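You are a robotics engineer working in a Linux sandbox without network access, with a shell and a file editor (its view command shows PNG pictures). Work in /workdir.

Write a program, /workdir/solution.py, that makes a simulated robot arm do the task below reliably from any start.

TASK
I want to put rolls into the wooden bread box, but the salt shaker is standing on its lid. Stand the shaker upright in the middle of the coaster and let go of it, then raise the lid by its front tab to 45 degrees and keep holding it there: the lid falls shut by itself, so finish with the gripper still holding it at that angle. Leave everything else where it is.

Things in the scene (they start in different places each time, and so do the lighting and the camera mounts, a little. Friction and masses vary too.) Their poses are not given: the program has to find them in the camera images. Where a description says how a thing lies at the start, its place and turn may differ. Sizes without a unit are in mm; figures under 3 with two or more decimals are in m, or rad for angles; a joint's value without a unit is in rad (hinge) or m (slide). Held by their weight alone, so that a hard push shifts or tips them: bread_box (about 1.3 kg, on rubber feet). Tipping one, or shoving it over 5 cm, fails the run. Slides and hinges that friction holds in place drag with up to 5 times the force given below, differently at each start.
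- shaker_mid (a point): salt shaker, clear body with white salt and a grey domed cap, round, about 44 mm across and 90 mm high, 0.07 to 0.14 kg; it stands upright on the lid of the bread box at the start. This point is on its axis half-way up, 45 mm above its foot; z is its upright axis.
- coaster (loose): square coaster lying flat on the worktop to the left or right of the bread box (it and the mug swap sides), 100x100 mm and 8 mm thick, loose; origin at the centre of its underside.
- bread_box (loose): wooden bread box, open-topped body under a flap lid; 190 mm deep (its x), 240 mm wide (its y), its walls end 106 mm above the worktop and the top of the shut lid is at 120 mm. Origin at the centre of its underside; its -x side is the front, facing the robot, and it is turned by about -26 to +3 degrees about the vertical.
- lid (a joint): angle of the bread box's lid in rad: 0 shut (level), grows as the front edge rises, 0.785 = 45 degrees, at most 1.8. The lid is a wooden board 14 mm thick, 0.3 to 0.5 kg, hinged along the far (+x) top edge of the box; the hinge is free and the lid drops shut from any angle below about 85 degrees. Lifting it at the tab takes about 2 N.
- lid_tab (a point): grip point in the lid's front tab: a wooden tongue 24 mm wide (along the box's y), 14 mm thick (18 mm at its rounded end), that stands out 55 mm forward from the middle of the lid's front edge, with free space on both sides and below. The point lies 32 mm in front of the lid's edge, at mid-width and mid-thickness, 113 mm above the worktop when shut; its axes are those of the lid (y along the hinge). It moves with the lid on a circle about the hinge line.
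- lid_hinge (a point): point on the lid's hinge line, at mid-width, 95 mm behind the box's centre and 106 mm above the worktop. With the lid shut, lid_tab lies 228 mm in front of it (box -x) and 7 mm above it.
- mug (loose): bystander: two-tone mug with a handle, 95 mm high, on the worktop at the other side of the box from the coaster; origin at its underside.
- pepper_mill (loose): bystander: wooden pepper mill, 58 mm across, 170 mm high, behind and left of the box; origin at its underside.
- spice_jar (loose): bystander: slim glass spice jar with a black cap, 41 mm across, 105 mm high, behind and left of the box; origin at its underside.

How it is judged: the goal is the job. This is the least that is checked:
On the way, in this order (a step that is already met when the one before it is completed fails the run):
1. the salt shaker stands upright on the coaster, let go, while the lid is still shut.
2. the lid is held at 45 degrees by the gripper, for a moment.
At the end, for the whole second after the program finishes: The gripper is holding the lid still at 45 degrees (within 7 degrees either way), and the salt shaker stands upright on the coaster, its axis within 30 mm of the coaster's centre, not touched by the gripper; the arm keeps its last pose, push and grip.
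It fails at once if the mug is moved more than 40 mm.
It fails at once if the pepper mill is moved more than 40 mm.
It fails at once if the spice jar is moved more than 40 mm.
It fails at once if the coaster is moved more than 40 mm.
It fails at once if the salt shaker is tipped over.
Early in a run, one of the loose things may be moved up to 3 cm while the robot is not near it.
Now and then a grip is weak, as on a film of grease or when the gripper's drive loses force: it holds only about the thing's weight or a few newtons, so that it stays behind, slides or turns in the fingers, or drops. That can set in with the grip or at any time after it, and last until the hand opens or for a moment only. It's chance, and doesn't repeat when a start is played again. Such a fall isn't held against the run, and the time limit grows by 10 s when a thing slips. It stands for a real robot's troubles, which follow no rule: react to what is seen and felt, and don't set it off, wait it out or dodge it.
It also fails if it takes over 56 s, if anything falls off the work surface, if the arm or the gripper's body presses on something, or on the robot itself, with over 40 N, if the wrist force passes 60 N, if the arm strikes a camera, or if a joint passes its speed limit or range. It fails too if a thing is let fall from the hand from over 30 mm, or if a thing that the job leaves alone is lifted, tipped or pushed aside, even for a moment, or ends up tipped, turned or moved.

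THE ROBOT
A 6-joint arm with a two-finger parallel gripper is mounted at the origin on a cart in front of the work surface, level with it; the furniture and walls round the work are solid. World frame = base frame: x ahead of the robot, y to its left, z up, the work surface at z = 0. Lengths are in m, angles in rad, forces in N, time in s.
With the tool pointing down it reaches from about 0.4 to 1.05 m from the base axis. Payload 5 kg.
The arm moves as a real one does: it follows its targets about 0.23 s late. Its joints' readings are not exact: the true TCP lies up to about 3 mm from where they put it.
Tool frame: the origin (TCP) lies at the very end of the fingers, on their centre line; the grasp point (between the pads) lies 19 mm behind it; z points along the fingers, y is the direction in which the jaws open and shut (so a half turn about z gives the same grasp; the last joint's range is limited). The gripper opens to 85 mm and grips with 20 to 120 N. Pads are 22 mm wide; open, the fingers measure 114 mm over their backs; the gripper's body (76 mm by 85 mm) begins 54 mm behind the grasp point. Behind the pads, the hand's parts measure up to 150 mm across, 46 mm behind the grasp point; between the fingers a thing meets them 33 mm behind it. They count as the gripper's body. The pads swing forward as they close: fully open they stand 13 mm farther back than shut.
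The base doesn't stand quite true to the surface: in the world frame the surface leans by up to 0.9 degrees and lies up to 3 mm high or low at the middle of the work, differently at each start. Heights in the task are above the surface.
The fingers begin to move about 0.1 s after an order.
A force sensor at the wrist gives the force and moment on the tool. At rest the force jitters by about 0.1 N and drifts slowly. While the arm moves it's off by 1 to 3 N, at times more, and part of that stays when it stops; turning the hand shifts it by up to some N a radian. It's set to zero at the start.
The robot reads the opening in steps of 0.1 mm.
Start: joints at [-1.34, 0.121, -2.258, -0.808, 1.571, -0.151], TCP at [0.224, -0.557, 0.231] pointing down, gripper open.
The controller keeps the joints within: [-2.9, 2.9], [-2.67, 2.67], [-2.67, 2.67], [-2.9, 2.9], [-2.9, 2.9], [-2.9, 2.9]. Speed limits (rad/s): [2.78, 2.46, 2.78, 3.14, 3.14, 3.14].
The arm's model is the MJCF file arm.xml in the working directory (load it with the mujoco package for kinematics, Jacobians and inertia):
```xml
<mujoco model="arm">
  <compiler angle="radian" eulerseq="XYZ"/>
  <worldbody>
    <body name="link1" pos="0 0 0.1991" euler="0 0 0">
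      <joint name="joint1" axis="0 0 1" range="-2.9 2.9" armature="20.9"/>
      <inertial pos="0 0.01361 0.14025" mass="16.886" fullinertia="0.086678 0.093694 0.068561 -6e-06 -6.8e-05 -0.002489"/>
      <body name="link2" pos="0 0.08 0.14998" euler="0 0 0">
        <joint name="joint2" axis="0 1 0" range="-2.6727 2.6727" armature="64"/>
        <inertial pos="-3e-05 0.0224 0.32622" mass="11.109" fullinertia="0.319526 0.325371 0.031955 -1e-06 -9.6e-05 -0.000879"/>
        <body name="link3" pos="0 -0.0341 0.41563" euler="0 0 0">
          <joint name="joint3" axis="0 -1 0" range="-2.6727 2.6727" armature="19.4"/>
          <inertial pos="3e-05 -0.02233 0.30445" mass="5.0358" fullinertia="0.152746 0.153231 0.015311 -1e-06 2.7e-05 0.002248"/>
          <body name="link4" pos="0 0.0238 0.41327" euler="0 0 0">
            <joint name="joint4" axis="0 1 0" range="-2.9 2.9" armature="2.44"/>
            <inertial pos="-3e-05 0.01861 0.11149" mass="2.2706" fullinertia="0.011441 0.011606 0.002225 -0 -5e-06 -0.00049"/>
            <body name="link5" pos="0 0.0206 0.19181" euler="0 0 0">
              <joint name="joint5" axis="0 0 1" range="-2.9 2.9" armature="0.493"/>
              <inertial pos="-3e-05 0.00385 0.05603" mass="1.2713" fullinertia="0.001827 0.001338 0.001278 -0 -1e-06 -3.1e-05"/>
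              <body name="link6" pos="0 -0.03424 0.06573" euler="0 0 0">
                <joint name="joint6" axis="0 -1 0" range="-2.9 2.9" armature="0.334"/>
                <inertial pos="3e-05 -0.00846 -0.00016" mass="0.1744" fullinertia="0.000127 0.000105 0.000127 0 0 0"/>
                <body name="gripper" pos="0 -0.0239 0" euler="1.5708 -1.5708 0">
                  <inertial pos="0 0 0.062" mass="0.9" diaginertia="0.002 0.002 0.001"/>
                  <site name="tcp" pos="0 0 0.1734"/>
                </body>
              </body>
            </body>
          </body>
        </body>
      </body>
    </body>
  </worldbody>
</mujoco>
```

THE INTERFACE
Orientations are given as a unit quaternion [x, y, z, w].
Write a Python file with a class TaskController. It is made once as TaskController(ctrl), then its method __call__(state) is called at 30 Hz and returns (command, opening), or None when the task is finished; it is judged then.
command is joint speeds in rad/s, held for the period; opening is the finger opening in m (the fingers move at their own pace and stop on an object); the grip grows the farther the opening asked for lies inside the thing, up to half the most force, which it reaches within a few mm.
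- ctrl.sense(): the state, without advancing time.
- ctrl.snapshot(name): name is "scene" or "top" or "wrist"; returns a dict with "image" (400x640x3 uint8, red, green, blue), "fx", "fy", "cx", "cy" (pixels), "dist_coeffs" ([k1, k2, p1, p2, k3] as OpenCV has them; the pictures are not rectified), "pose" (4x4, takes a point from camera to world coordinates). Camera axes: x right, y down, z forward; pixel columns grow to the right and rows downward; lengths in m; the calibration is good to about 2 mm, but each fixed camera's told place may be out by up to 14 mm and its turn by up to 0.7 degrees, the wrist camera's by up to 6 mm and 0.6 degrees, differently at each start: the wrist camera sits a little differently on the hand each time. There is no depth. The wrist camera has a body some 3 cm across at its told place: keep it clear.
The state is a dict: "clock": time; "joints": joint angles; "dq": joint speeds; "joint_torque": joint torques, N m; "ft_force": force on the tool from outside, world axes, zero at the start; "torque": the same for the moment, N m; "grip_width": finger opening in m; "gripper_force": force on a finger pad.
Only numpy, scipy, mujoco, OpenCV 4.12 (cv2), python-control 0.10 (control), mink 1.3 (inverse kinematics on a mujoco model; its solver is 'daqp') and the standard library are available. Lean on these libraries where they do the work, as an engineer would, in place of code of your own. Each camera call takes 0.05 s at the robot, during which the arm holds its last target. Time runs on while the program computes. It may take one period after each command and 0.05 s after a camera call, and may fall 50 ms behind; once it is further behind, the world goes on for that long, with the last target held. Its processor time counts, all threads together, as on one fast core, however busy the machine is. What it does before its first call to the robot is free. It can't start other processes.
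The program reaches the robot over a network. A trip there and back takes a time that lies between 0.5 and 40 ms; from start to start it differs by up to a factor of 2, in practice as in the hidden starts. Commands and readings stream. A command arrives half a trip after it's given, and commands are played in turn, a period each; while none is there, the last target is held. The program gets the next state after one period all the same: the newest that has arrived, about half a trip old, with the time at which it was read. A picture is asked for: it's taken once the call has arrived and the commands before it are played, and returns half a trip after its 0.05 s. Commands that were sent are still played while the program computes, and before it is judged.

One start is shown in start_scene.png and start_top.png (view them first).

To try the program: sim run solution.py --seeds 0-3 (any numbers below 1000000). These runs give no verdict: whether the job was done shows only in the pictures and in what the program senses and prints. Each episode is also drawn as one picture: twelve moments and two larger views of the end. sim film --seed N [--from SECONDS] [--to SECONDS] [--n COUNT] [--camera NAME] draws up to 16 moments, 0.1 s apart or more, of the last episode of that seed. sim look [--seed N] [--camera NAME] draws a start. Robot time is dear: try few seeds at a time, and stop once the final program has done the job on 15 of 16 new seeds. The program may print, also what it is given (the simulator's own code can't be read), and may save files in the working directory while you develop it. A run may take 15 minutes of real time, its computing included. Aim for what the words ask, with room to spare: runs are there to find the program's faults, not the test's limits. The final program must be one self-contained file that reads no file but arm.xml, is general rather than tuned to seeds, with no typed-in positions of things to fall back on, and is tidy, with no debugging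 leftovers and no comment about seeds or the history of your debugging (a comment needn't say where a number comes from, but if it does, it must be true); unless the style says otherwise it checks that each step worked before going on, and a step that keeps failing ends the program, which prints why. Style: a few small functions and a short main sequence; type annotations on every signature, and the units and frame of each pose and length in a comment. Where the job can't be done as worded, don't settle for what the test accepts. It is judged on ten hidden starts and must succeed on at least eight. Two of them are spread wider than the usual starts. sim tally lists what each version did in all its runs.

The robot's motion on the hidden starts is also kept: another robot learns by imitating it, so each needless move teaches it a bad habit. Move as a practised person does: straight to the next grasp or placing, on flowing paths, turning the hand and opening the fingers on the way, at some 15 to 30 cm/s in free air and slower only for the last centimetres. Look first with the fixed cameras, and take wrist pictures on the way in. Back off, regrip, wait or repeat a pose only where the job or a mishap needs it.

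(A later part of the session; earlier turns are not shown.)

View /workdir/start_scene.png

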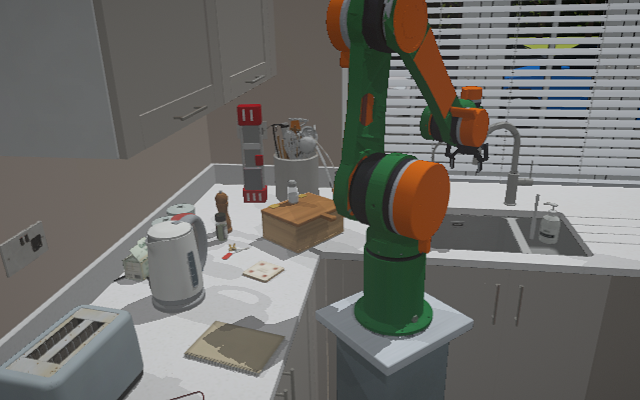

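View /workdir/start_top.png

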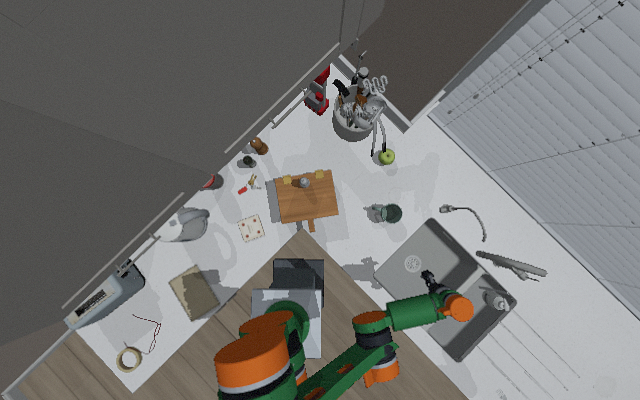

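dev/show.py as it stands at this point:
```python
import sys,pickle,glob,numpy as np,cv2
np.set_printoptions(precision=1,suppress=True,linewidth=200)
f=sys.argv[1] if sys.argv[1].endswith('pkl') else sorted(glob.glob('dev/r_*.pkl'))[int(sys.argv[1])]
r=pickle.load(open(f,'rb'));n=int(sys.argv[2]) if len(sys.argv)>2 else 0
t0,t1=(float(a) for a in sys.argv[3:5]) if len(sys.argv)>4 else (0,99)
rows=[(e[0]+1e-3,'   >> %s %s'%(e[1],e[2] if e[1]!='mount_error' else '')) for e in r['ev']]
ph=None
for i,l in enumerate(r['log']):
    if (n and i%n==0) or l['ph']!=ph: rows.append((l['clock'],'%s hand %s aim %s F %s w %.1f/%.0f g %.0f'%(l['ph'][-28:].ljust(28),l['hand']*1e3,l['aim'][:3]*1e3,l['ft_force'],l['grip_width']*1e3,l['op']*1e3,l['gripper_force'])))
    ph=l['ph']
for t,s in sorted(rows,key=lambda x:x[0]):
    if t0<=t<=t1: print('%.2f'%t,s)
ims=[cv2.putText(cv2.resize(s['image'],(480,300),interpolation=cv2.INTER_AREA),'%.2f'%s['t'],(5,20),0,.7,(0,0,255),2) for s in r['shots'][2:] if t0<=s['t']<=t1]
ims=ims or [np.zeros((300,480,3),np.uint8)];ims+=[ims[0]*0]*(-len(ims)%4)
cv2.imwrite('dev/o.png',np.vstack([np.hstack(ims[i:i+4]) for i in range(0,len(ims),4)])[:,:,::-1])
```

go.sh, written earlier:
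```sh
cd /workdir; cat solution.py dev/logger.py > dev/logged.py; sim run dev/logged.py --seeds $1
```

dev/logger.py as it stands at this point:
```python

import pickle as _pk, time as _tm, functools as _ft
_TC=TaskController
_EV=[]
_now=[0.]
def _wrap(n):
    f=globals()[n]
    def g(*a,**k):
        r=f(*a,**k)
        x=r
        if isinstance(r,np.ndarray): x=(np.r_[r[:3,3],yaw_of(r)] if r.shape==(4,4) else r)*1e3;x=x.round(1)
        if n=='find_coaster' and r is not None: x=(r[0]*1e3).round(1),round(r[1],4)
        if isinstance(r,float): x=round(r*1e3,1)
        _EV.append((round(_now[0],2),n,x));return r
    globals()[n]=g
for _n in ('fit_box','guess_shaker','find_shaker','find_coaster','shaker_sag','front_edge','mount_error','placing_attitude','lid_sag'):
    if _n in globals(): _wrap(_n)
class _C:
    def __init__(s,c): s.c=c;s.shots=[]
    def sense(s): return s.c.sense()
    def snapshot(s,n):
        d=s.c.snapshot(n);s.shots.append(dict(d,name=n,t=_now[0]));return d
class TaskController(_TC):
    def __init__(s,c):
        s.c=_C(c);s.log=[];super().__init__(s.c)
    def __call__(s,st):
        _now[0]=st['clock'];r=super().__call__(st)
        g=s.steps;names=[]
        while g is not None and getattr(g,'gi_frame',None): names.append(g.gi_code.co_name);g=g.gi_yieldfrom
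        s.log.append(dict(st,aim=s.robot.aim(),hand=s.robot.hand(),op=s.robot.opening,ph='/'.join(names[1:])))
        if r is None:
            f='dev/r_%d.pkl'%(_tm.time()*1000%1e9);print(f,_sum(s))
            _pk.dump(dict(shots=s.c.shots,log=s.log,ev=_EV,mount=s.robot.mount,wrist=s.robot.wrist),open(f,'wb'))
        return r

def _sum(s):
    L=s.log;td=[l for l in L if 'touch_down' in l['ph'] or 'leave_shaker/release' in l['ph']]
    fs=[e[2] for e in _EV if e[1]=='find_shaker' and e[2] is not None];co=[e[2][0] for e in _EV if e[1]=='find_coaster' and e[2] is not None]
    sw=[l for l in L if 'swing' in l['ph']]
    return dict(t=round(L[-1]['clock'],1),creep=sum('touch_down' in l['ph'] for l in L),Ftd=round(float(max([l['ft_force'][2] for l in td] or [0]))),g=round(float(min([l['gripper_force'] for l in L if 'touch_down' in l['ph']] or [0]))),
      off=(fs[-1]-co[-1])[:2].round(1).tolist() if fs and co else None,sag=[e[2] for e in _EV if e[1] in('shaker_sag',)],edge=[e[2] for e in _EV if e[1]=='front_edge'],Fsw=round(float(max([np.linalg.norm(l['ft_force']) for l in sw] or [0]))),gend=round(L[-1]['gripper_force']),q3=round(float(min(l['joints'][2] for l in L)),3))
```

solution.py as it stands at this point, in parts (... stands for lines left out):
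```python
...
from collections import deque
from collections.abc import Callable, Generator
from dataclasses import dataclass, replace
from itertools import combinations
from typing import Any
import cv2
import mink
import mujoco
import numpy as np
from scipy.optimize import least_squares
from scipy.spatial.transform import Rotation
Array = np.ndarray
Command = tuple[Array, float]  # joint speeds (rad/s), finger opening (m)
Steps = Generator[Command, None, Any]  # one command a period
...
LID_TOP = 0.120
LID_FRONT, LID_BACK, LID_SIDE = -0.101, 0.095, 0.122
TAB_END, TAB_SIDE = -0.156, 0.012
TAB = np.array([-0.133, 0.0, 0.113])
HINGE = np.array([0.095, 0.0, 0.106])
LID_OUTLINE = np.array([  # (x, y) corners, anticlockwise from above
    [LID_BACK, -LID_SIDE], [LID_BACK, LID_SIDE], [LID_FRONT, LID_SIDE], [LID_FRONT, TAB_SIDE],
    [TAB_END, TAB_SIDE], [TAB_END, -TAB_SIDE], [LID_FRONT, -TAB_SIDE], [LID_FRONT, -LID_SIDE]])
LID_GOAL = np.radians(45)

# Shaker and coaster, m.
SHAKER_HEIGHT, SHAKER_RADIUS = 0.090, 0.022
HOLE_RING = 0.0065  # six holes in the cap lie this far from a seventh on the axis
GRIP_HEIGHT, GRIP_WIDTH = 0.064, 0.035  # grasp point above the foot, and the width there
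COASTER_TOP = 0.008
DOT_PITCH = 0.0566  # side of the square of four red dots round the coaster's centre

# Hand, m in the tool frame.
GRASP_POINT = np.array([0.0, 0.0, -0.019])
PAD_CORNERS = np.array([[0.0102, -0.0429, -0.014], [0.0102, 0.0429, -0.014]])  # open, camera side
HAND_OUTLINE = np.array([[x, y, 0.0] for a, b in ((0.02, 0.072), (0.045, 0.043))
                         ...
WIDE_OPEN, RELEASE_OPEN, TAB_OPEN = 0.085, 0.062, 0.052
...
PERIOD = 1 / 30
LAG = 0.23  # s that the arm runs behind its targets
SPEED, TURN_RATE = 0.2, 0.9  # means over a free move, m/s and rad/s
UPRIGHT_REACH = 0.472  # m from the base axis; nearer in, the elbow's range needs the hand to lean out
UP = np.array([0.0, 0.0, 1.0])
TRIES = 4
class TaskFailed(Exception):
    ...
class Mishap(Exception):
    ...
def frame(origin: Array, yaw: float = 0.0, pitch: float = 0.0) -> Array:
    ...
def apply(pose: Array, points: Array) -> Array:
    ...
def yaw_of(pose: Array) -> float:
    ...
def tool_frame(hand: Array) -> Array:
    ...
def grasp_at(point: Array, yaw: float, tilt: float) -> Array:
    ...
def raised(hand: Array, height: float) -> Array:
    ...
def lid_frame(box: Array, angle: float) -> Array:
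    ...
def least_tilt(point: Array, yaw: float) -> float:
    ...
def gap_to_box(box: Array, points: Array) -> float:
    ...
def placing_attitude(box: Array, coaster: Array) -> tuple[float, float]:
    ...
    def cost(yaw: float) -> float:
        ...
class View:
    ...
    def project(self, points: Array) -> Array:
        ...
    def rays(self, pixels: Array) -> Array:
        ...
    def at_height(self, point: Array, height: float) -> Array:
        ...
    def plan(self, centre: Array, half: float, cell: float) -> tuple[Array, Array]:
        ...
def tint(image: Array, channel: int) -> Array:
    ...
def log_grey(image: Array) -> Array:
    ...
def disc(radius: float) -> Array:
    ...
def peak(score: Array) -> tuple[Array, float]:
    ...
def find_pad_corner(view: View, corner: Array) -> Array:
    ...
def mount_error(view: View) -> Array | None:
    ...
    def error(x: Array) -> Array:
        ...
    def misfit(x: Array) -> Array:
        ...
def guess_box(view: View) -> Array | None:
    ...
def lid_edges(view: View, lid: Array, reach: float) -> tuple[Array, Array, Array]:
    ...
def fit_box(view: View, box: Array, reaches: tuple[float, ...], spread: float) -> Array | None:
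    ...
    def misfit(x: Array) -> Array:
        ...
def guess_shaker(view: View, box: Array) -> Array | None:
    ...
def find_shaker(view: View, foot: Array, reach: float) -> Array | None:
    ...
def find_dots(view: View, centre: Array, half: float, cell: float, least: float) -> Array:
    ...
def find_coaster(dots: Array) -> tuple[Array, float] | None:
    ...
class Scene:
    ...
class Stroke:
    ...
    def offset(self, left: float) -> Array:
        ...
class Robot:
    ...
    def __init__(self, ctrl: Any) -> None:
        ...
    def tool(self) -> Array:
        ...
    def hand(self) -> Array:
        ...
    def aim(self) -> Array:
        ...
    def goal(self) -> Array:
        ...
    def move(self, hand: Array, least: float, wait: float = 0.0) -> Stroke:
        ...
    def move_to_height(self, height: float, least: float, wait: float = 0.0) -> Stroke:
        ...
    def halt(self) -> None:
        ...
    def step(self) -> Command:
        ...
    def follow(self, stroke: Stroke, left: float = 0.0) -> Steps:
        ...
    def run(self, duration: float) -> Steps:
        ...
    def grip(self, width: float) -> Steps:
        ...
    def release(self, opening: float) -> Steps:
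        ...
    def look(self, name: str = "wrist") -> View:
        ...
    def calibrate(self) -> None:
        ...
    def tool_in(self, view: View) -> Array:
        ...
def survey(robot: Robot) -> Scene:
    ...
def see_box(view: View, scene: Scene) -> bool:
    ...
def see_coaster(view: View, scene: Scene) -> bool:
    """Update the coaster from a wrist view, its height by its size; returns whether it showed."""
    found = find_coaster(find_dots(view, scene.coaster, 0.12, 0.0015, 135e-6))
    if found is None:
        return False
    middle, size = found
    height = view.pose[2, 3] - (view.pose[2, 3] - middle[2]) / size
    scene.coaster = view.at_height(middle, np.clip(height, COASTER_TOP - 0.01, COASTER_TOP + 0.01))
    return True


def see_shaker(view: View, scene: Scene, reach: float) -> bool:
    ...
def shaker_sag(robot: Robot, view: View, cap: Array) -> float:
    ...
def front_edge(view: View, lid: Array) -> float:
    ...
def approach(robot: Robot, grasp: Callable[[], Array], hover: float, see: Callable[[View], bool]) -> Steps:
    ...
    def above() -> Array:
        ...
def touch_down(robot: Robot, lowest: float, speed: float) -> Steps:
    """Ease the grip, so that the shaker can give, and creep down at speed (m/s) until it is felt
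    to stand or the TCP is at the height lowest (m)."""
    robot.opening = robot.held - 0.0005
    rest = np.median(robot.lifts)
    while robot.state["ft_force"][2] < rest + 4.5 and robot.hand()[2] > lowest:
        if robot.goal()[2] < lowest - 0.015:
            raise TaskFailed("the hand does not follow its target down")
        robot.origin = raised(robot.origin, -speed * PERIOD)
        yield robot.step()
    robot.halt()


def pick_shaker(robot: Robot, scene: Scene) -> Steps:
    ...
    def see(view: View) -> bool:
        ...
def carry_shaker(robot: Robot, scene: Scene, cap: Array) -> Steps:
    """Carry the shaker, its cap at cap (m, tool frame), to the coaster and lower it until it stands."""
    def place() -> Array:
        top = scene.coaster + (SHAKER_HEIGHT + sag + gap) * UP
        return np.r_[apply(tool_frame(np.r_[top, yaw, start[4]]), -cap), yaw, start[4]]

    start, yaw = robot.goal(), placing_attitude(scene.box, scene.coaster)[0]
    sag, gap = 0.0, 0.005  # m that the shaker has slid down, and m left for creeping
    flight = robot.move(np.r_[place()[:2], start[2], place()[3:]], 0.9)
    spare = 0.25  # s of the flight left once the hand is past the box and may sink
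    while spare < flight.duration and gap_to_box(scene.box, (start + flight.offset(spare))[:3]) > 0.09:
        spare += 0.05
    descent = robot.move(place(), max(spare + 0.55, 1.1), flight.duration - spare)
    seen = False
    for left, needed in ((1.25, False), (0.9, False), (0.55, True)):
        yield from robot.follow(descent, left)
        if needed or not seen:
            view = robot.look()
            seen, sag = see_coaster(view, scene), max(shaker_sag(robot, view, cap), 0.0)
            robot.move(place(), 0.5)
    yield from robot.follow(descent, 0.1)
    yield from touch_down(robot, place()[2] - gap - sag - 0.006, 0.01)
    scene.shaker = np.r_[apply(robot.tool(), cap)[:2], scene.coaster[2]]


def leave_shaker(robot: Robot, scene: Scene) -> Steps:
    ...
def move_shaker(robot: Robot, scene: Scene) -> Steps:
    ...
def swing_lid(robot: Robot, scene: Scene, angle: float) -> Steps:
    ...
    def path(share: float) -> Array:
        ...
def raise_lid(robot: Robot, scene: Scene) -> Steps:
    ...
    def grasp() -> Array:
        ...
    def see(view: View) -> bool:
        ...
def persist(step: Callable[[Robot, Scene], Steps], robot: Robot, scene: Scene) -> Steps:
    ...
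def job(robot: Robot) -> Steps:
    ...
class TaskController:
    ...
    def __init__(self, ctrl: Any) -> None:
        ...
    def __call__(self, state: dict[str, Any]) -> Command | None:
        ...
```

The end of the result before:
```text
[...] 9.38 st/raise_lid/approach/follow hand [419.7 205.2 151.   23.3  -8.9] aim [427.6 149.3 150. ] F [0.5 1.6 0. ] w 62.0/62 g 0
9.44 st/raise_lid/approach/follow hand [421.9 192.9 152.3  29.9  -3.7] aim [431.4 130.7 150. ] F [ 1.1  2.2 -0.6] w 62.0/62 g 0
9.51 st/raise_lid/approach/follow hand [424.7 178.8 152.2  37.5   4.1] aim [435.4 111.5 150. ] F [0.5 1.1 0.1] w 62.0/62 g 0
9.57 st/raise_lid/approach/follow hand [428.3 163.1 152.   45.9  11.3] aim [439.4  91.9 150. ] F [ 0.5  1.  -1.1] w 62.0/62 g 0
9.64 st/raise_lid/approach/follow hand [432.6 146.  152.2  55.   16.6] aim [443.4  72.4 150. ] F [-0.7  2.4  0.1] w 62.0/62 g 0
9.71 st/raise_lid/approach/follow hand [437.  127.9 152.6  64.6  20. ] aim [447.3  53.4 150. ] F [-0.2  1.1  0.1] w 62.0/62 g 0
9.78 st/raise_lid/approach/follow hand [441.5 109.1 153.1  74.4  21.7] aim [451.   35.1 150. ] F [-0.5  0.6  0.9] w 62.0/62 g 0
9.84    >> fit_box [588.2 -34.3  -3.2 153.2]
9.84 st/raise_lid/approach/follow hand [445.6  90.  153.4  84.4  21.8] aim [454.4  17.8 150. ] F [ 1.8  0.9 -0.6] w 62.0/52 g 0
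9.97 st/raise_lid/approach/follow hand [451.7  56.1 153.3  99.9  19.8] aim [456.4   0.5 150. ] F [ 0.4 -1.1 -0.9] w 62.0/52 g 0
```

```bash
cd /workdir; python dev/show.py -1 1 4.2 4.75 | cut -c1-170; python dev/show.py -1 0 6 9 >/dev/null; cat solution.py > dev/x.py; cat >> dev/x.py <<'E'
def job(robot):
    scene = survey(robot); robot.calibrate()
    def see(view):
        see_box(view, scene); return see_shaker(view, scene, 0.045)
    yield from approach(robot, lambda: grasp_at(scene.shaker + GRIP_HEIGHT * UP, -.7, 0.), .228, see)
    yield from robot.grip(GRIP_WIDTH)
    yield from robot.follow(robot.move_to_height(robot.hand()[2]+.003,.3))
    robot.opening=robot.held-.001;robot.held=0
    for i in range(45):
        robot.opening+=.00025
        yield robot.step()
        print('%.2f %.2f %.1f'%(robot.opening*1e3,robot.state['grip_width']*1e3,robot.state['gripper_force']),end=' | ')
E
sim run dev/x.py --seeds 47
```

View /workdir/dev/o.png

```text
4.21 move_shaker/pick_shaker/grip hand [ 652.8 -114.3  166.8 -594.2    2.1] aim [ 652.9 -114.6  165. ] F [ 0.1  0.2 -0.1] w 77.2/23 g 0
4.24 move_shaker/pick_shaker/grip hand [ 652.9 -114.3  166.5 -594.1    1.5] aim [ 652.9 -114.6  165. ] F [-0.1  0.2 -0.4] w 72.7/23 g 0
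4.28 move_shaker/pick_shaker/grip hand [ 653.1 -114.4  166.4 -594.1    0.6] aim [ 652.9 -114.6  165. ] F [ 0.3  0.1 -0. ] w 68.1/23 g 0
4.31 move_shaker/pick_shaker/grip hand [ 653.3 -114.4  166.6 -594.1   -0.3] aim [ 652.9 -114.6  165. ] F [-0.1  0.1 -0.2] w 63.4/23 g 0
4.34 move_shaker/pick_shaker/grip hand [ 653.5 -114.5  166.8 -594.1   -1.2] aim [ 652.9 -114.6  165. ] F [0.5 0.2 0.2] w 58.5/23 g 0
4.38 move_shaker/pick_shaker/grip hand [ 653.6 -114.5  167.  -594.1   -2. ] aim [ 652.9 -114.6  165. ] F [0.4 0.3 0.2] w 53.7/23 g 0
4.41 move_shaker/pick_shaker/grip hand [ 653.7 -114.6  167.2 -594.1   -2.5] aim [ 652.9 -114.6  165. ] F [ 0.6  0.3 -0. ] w 48.6/23 g 0
4.44 move_shaker/pick_shaker/grip hand [ 653.8 -114.6  167.2 -594.1   -2.8] aim [ 652.9 -114.6  165. ] F [0.4 0.2 0.2] w 43.5/23 g 0
4.47 move_shaker/pick_shaker/grip hand [ 653.8 -114.6  167.3 -594.1   -3.1] aim [ 652.9 -114.6  165. ] F [0.4 0.1 0.2] w 38.2/23 g 0
4.51 move_shaker/pick_shaker/grip hand [ 654.  -114.7  167.5 -594.1   -3.7] aim [ 652.9 -114.6  165. ] F [-1.4  0.7 20.1] w 33.1/23 g 55
4.54 move_shaker/pick_shaker/grip hand [ 654.1 -114.7  167.6 -594.1   -4.4] aim [ 652.9 -114.6  165. ] F [-3.  -0.8 10.7] w 32.7/23 g 59
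4.58 move_shaker/pick_shaker/grip hand [ 654.2 -114.7  167.7 -594.1   -4.7] aim [ 652.9 -114.6  165. ] F [-2.5  0.1  9.1] w 32.7/23 g 59
4.61 ve_shaker/pick_shaker/follow hand [ 654.2 -114.7  167.6 -594.    -4.7] aim [ 652.9 -114.6  165.5] F [-2.4 -0.  10.7] w 32.7/23 g 59
4.61    >> find_shaker [ 654.7 -114.2  120. ]
4.69 ve_shaker/pick_shaker/follow hand [ 654.2 -114.7  167.6 -594.1   -4.7] aim [ 652.9 -114.6  166.8] F [-2.7  0.3 12.5] w 32.7/23 g 59
4.72 ve_shaker/pick_shaker/follow hand [ 654.2 -114.8  167.6 -594.1   -4.8] aim [ 652.9 -114.6  168.8] F [-2.7  0.1 12.2] w 32.7/23 g 59
seed 47: ran (7.71 s)
  peaks (forces smoothed over 0.04 s; joint_speed as a share of its limit): {'wrist_N': 9.84, 'joint_speed': 0.2}
  printed:
    35.77 36.41 59.3 | 36.02 36.41 59.3 | 36.27 36.41 59.3 | 36.52 36.41 59.3 | 36.77 36.41 59.3 | 37.02 36.41 57.7 | 37.27 36.72 52.1 | 37.52 36.92 46.7 | 37.77 37.13 41.6 | 38.02 37.43 36.6 | 38.27 37.64 31.8 | 38.52 37.84 27.2 | 38.77 38.05 22.9 | 39.02 38.35 18.9 | 39.27 38.56 15.2 | 39.52 38.76 11.8 | 39.77 39.07 8.7 | 40.02 39.27 6.1 | 40.27 39.47 3.9 | 40.52 39.78 2.2 | 40.77 39.98 0.9 | 41.02 40.19 0.0 | 41.27 40.49 0.0 | 41.52 40.70 0.0 | 41.77 41.00 0.0 | 42.02 41.21 0.1 | 42.27 41.51 0.0 | 42.52 41.72 0.0 | 42.77 42.02 0.0 | 43.02 42.23 0.0 | 43.27 42.53 0.0 | 43.52 42.74 0.0 | 43.77 42.94 0.0 | 44.02 43.25 0.0 | 44.27 43.45 0.0 | 44.52 43.76 0.0 | 44.77 43.96 0.0 | 45.02 44.27 0.0 | 45.27 44.47 0.0 | 45.52 44.78 0.0 | 45.77 44.98 0.0 | 46.02 45.19 0.0 | 46.27 45.49 0.0 | 46.52 45.70 0.0 | 46.77 46.00 0.0 | 
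seed 47 drawn, picture: /workdir/pics/film_10_47.png
1 run
```

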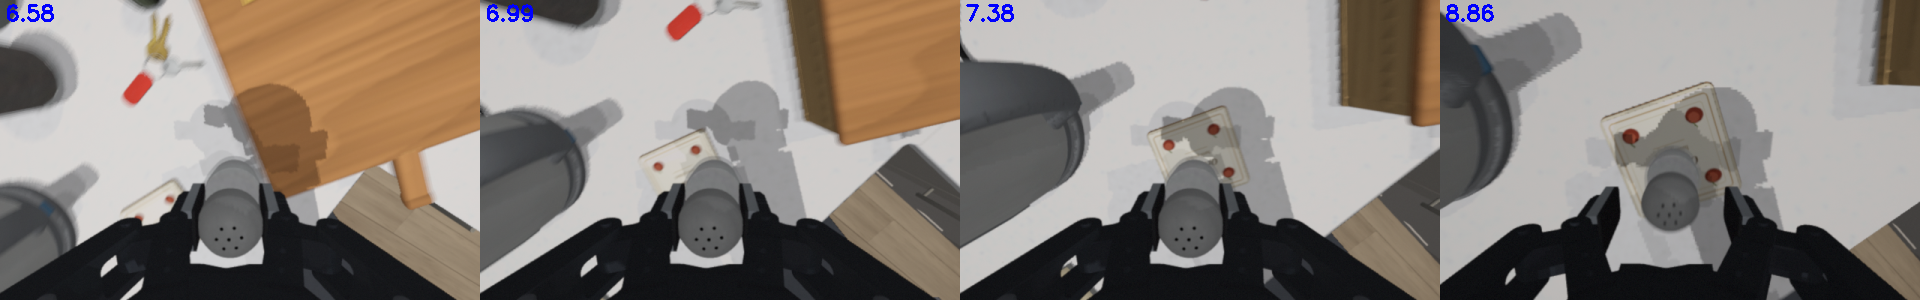

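```bash
cd /workdir; python - <<'E'
s=open('solution.py').read()
def rep(a,b):
    global s
    assert s.count(a)==1,a
    s=s.replace(a,b)
rep("robot.opening = robot.held - 0.0005","robot.opening = robot.held + 0.002  # a full grip flexes the fingers by nearly 4 mm")
rep("0.064, 0.035","0.062, 0.035")
rep('''    height = view.pose[2, 3] - (view.pose[2, 3] - middle[2]) / size
    scene.coaster = view.at_height(middle, np.clip(height, COASTER_TOP - 0.01, COASTER_TOP + 0.01))
''','''    by_size = view.pose[2, 3] - (view.pose[2, 3] - middle[2]) / size
    by_box = scene.box[2, 3] + COASTER_TOP  # both heights are good to a few mm
    scene.coaster = view.at_height(middle, by_box + np.clip((by_size - by_box) / 2, -0.004, 0.004))
''')
rep("Update the coaster from a wrist view, its height by its size;","Update the coaster from a wrist view;")
rep("sag, gap = 0.0, 0.005","sag, gap = 0.0, 0.007")
rep("    yield from robot.follow(descent, 0.1)\n","    yield from robot.follow(descent)\n")
open('solution.py','w').write(s)
E
bash dev/go.sh 100-105 | grep -v -e drawn -e printed
```

```text
seed 100: ran (15.62 s)
  peaks (forces smoothed over 0.04 s; joint_speed as a share of its limit): {'wrist_N': 16.72, 'joint_speed': 0.39}
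    dev/r_217215433.pkl {'t': 14.3, 'creep': 29, 'Ftd': 20, 'g': 14, 'off': [0.9, -3.0], 'sag': [-0.1, -0.4, -0.0, 0.0], 'edge': [0.8, 0.8], 'Fsw': 10, 'gend': 59, 'q3': -2.657}
seed 101: ran (14.53 s)
  peaks (forces smoothed over 0.04 s; joint_speed as a share of its limit): {'wrist_N': 15.04, 'joint_speed': 0.4}
    dev/r_217194253.pkl {'t': 13.2, 'creep': 33, 'Ftd': 16, 'g': 17, 'off': [0.6, -1.9], 'sag': [0.0, 0.0, 0.1], 'edge': [-0.7, 0.0], 'Fsw': 14, 'gend': 59, 'q3': -2.646}
seed 102: ran (15.18 s)
  peaks (forces smoothed over 0.04 s; joint_speed as a share of its limit): {'wrist_N': 25.42, 'joint_speed': 0.42}
    dev/r_217195087.pkl {'t': 13.8, 'creep': 22, 'Ftd': 30, 'g': 16, 'off': [-2.3, 0.3], 'sag': [-0.1, -0.1, -0.2, -0.1], 'edge': [-0.7, -0.7], 'Fsw': 17, 'gend': 59, 'q3': -2.659}
seed 103: ran (16.13 s)
  peaks (forces smoothed over 0.04 s; joint_speed as a share of its limit): {'wrist_N': 22.97, 'joint_speed': 0.42}
    dev/r_217200338.pkl {'t': 14.8, 'creep': 30, 'Ftd': 28, 'g': 14, 'off': [-0.4, 0.2], 'sag': [-0.1, -0.1, -0.2], 'edge': [-0.7, -0.7], 'Fsw': 15, 'gend': 59, 'q3': -2.662}
seed 104: stopped at 3.49 s: the force at the wrist passed 60 N (3.49 s)
  peaks (forces smoothed over 0.04 s; joint_speed as a share of its limit): {'wrist_N': 68.33, 'joint_speed': 0.22}
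seed 105: ran (14.92 s)
  peaks (forces smoothed over 0.04 s; joint_speed as a share of its limit): {'wrist_N': 18.61, 'joint_speed': 0.4}
    dev/r_217244874.pkl {'t': 13.6, 'creep': 27, 'Ftd': 23, 'g': 14, 'off': [-0.1, -0.2], 'sag': [-0.1, -0.1, 0.0], 'edge': [0.0, 0.0], 'Fsw': 17, 'gend': 59, 'q3': -2.657}
6 run
```

```bash
cd /workdir; sim film --seed 104 --from 2.4 --to 3.5 --n 12 --camera wrist; sed -i 's/^        if r is None:/        if r is None or (np.linalg.norm(st["ft_force"])>8 and "approach" in s.log[-1]["ph"]) or np.linalg.norm(st["ft_force"])>40:/' dev/logger.py; sed -i "s/f='dev\/r_%d.pkl'%(_tm.time()\*1000%1e9)/f=s.f/; s/s.c=_C(c);/s.f='dev\/r_%d.pkl'%(_tm.time()*1000%1e9);s.c=_C(c);/" dev/logger.py; bash dev/go.sh 104;  python dev/show.py -1 2 2 4.5 | cut -c1-170
```

```text
picture: /workdir/pics/part_0_104.png
seed 104: stopped at 3.49 s: the force at the wrist passed 60 N (3.49 s)
  peaks (forces smoothed over 0.04 s; joint_speed as a share of its limit): {'wrist_N': 68.33, 'joint_speed': 0.22}
  printed:
    dev/r_217291199.pkl {'t': 3.5, 'creep': 0, 'Ftd': 0, 'g': 0, 'off': [-17.9, 252.9], 'sag': [], 'edge': [], 'Fsw': 0, 'gend': 48, 'q3': -2.573}
seed 104 drawn, picture: /workdir/pics/film_17_104.png
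1 run
2.03 /pick_shaker/approach/follow hand [ 409.3 -233.2  230.7 -978.1   -4.4] aim [ 441.7 -173.4  228.5] F [ 0.3 -1.  -1.3] w 85.0/85 g 0
2.10 /pick_shaker/approach/follow hand [ 418.1 -216.8  230.4 -967.5   -3.7] aim [ 449.8 -159.3  228.4] F [ 0.  -0.9 -0.2] w 85.0/85 g 0
2.17 /pick_shaker/approach/follow hand [ 426.3 -200.6  229.6 -957.2   -2.3] aim [ 457.4 -145.9  228.3] F [ 0.5 -1.7 -0.1] w 85.0/85 g 0
2.23 /pick_shaker/approach/follow hand [ 434.4 -185.2  229.2 -947.2   -1.8] aim [ 464.5 -133.4  228.3] F [-1.5 -0.5  0.7] w 85.0/85 g 0
2.30 /pick_shaker/approach/follow hand [ 442.5 -170.6  229.  -937.6   -1.7] aim [ 471.1 -121.8  228.2] F [-0.2  0.1  0.4] w 85.0/85 g 0
2.37 /pick_shaker/approach/follow hand [ 450.3 -156.8  229.  -928.5   -1.6] aim [ 477.2 -111.2  228.1] F [0.3 0.3 0.4] w 85.0/85 g 0
2.43 /pick_shaker/approach/follow hand [ 457.7 -143.8  228.9 -919.9   -1.5] aim [ 482.6 -101.7  228.1] F [-0.9 -0.3  0.4] w 85.0/85 g 0
2.47    >> fit_box [ 562.2  -94.3   -1.9 -361.6]
2.47    >> find_coaster None
2.47    >> find_shaker [556.4 -40.  118.1]
2.55 /pick_shaker/approach/follow hand [ 469.2 -123.1  228.6 -906.1   -1. ] aim [491.1 -91.3 228. ] F [0.  0.  0.2] w 85.0/85 g 0
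2.62 /pick_shaker/approach/follow hand [ 474.5 -113.5  228.3 -899.4   -0.5] aim [504.7 -78.8 228. ] F [ 0.1 -0.   0.3] w 85.0/85 g 0
2.68 /pick_shaker/approach/follow hand [ 479.7 -104.9  228.3 -895.3   -0.7] aim [520.6 -66.  228. ] F [-0.2 -0.7 -0.8] w 85.0/85 g 0
2.75 /pick_shaker/approach/follow hand [ 487.   -95.8  228.9 -892.3   -1.9] aim [536.3 -54.3 226.9] F [-1.1 -0.5 -0. ] w 85.0/85 g 0
2.82 /pick_shaker/approach/follow hand [ 497.4  -85.6  230.  -888.7   -3.4] aim [548.9 -45.2 223.9] F [-0.1 -0.4  1.1] w 85.0/85 g 0
2.88 /pick_shaker/approach/follow hand [ 510.4  -74.8  230.6 -884.3   -4.5] aim [555.8 -40.4 219.5] F [ 0.2 -0.3  0.6] w 85.0/85 g 0
2.95 /pick_shaker/approach/follow hand [ 524.1  -64.1  229.9 -879.6   -4.9] aim [556.4 -40.  213.8] F [-0.4  0.6  0.5] w 85.0/85 g 0
3.02 /pick_shaker/approach/follow hand [ 536.3  -54.9  227.4 -875.4   -4.1] aim [556.4 -40.  207.2] F [ 0.5  0.7 -0.7] w 85.0/85 g 0
3.05    >> fit_box [ 562.1  -94.4   -1.3 -361.7]
3.05    >> find_coaster None
3.05    >> find_shaker [511.  -79.2 118.7]
3.14 /pick_shaker/approach/follow hand [ 549.2  -44.2  217.9 -871.2   -0.8] aim [554.6 -41.6 200. ] F [-0.5  0.6  0.3] w 85.0/85 g 0
3.21 /pick_shaker/approach/follow hand [ 551.2  -41.6  212.1 -871.3    1.7] aim [549.7 -45.8 192.7] F [0.2 1.2 0.4] w 85.0/85 g 0
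3.27 /pick_shaker/approach/follow hand [ 552.6  -41.2  208.3 -872.     0.7] aim [542.8 -51.8 185.5] F [ 0.1  0.4 -0.5] w 85.0/85 g 0
3.34 /pick_shaker/approach/follow hand [ 553.4  -42.5  205.3 -873.7   -3.5] aim [534.7 -58.7 178.7] F [0.4 0.7 0.8] w 85.0/85 g 0
3.41 /pick_shaker/approach/follow hand [ 551.6  -45.4  200.6 -873.7   -6. ] aim [526.6 -65.7 172.6] F [0.1 0.4 0.5] w 85.0/85 g 0
3.48 /pick_shaker/approach/follow hand [ 547.9  -50.   195.4 -873.4   -9.2] aim [519.3 -72.  167.6] F [ 6.4  7.5 95.4] w 85.1/85 g 48
```

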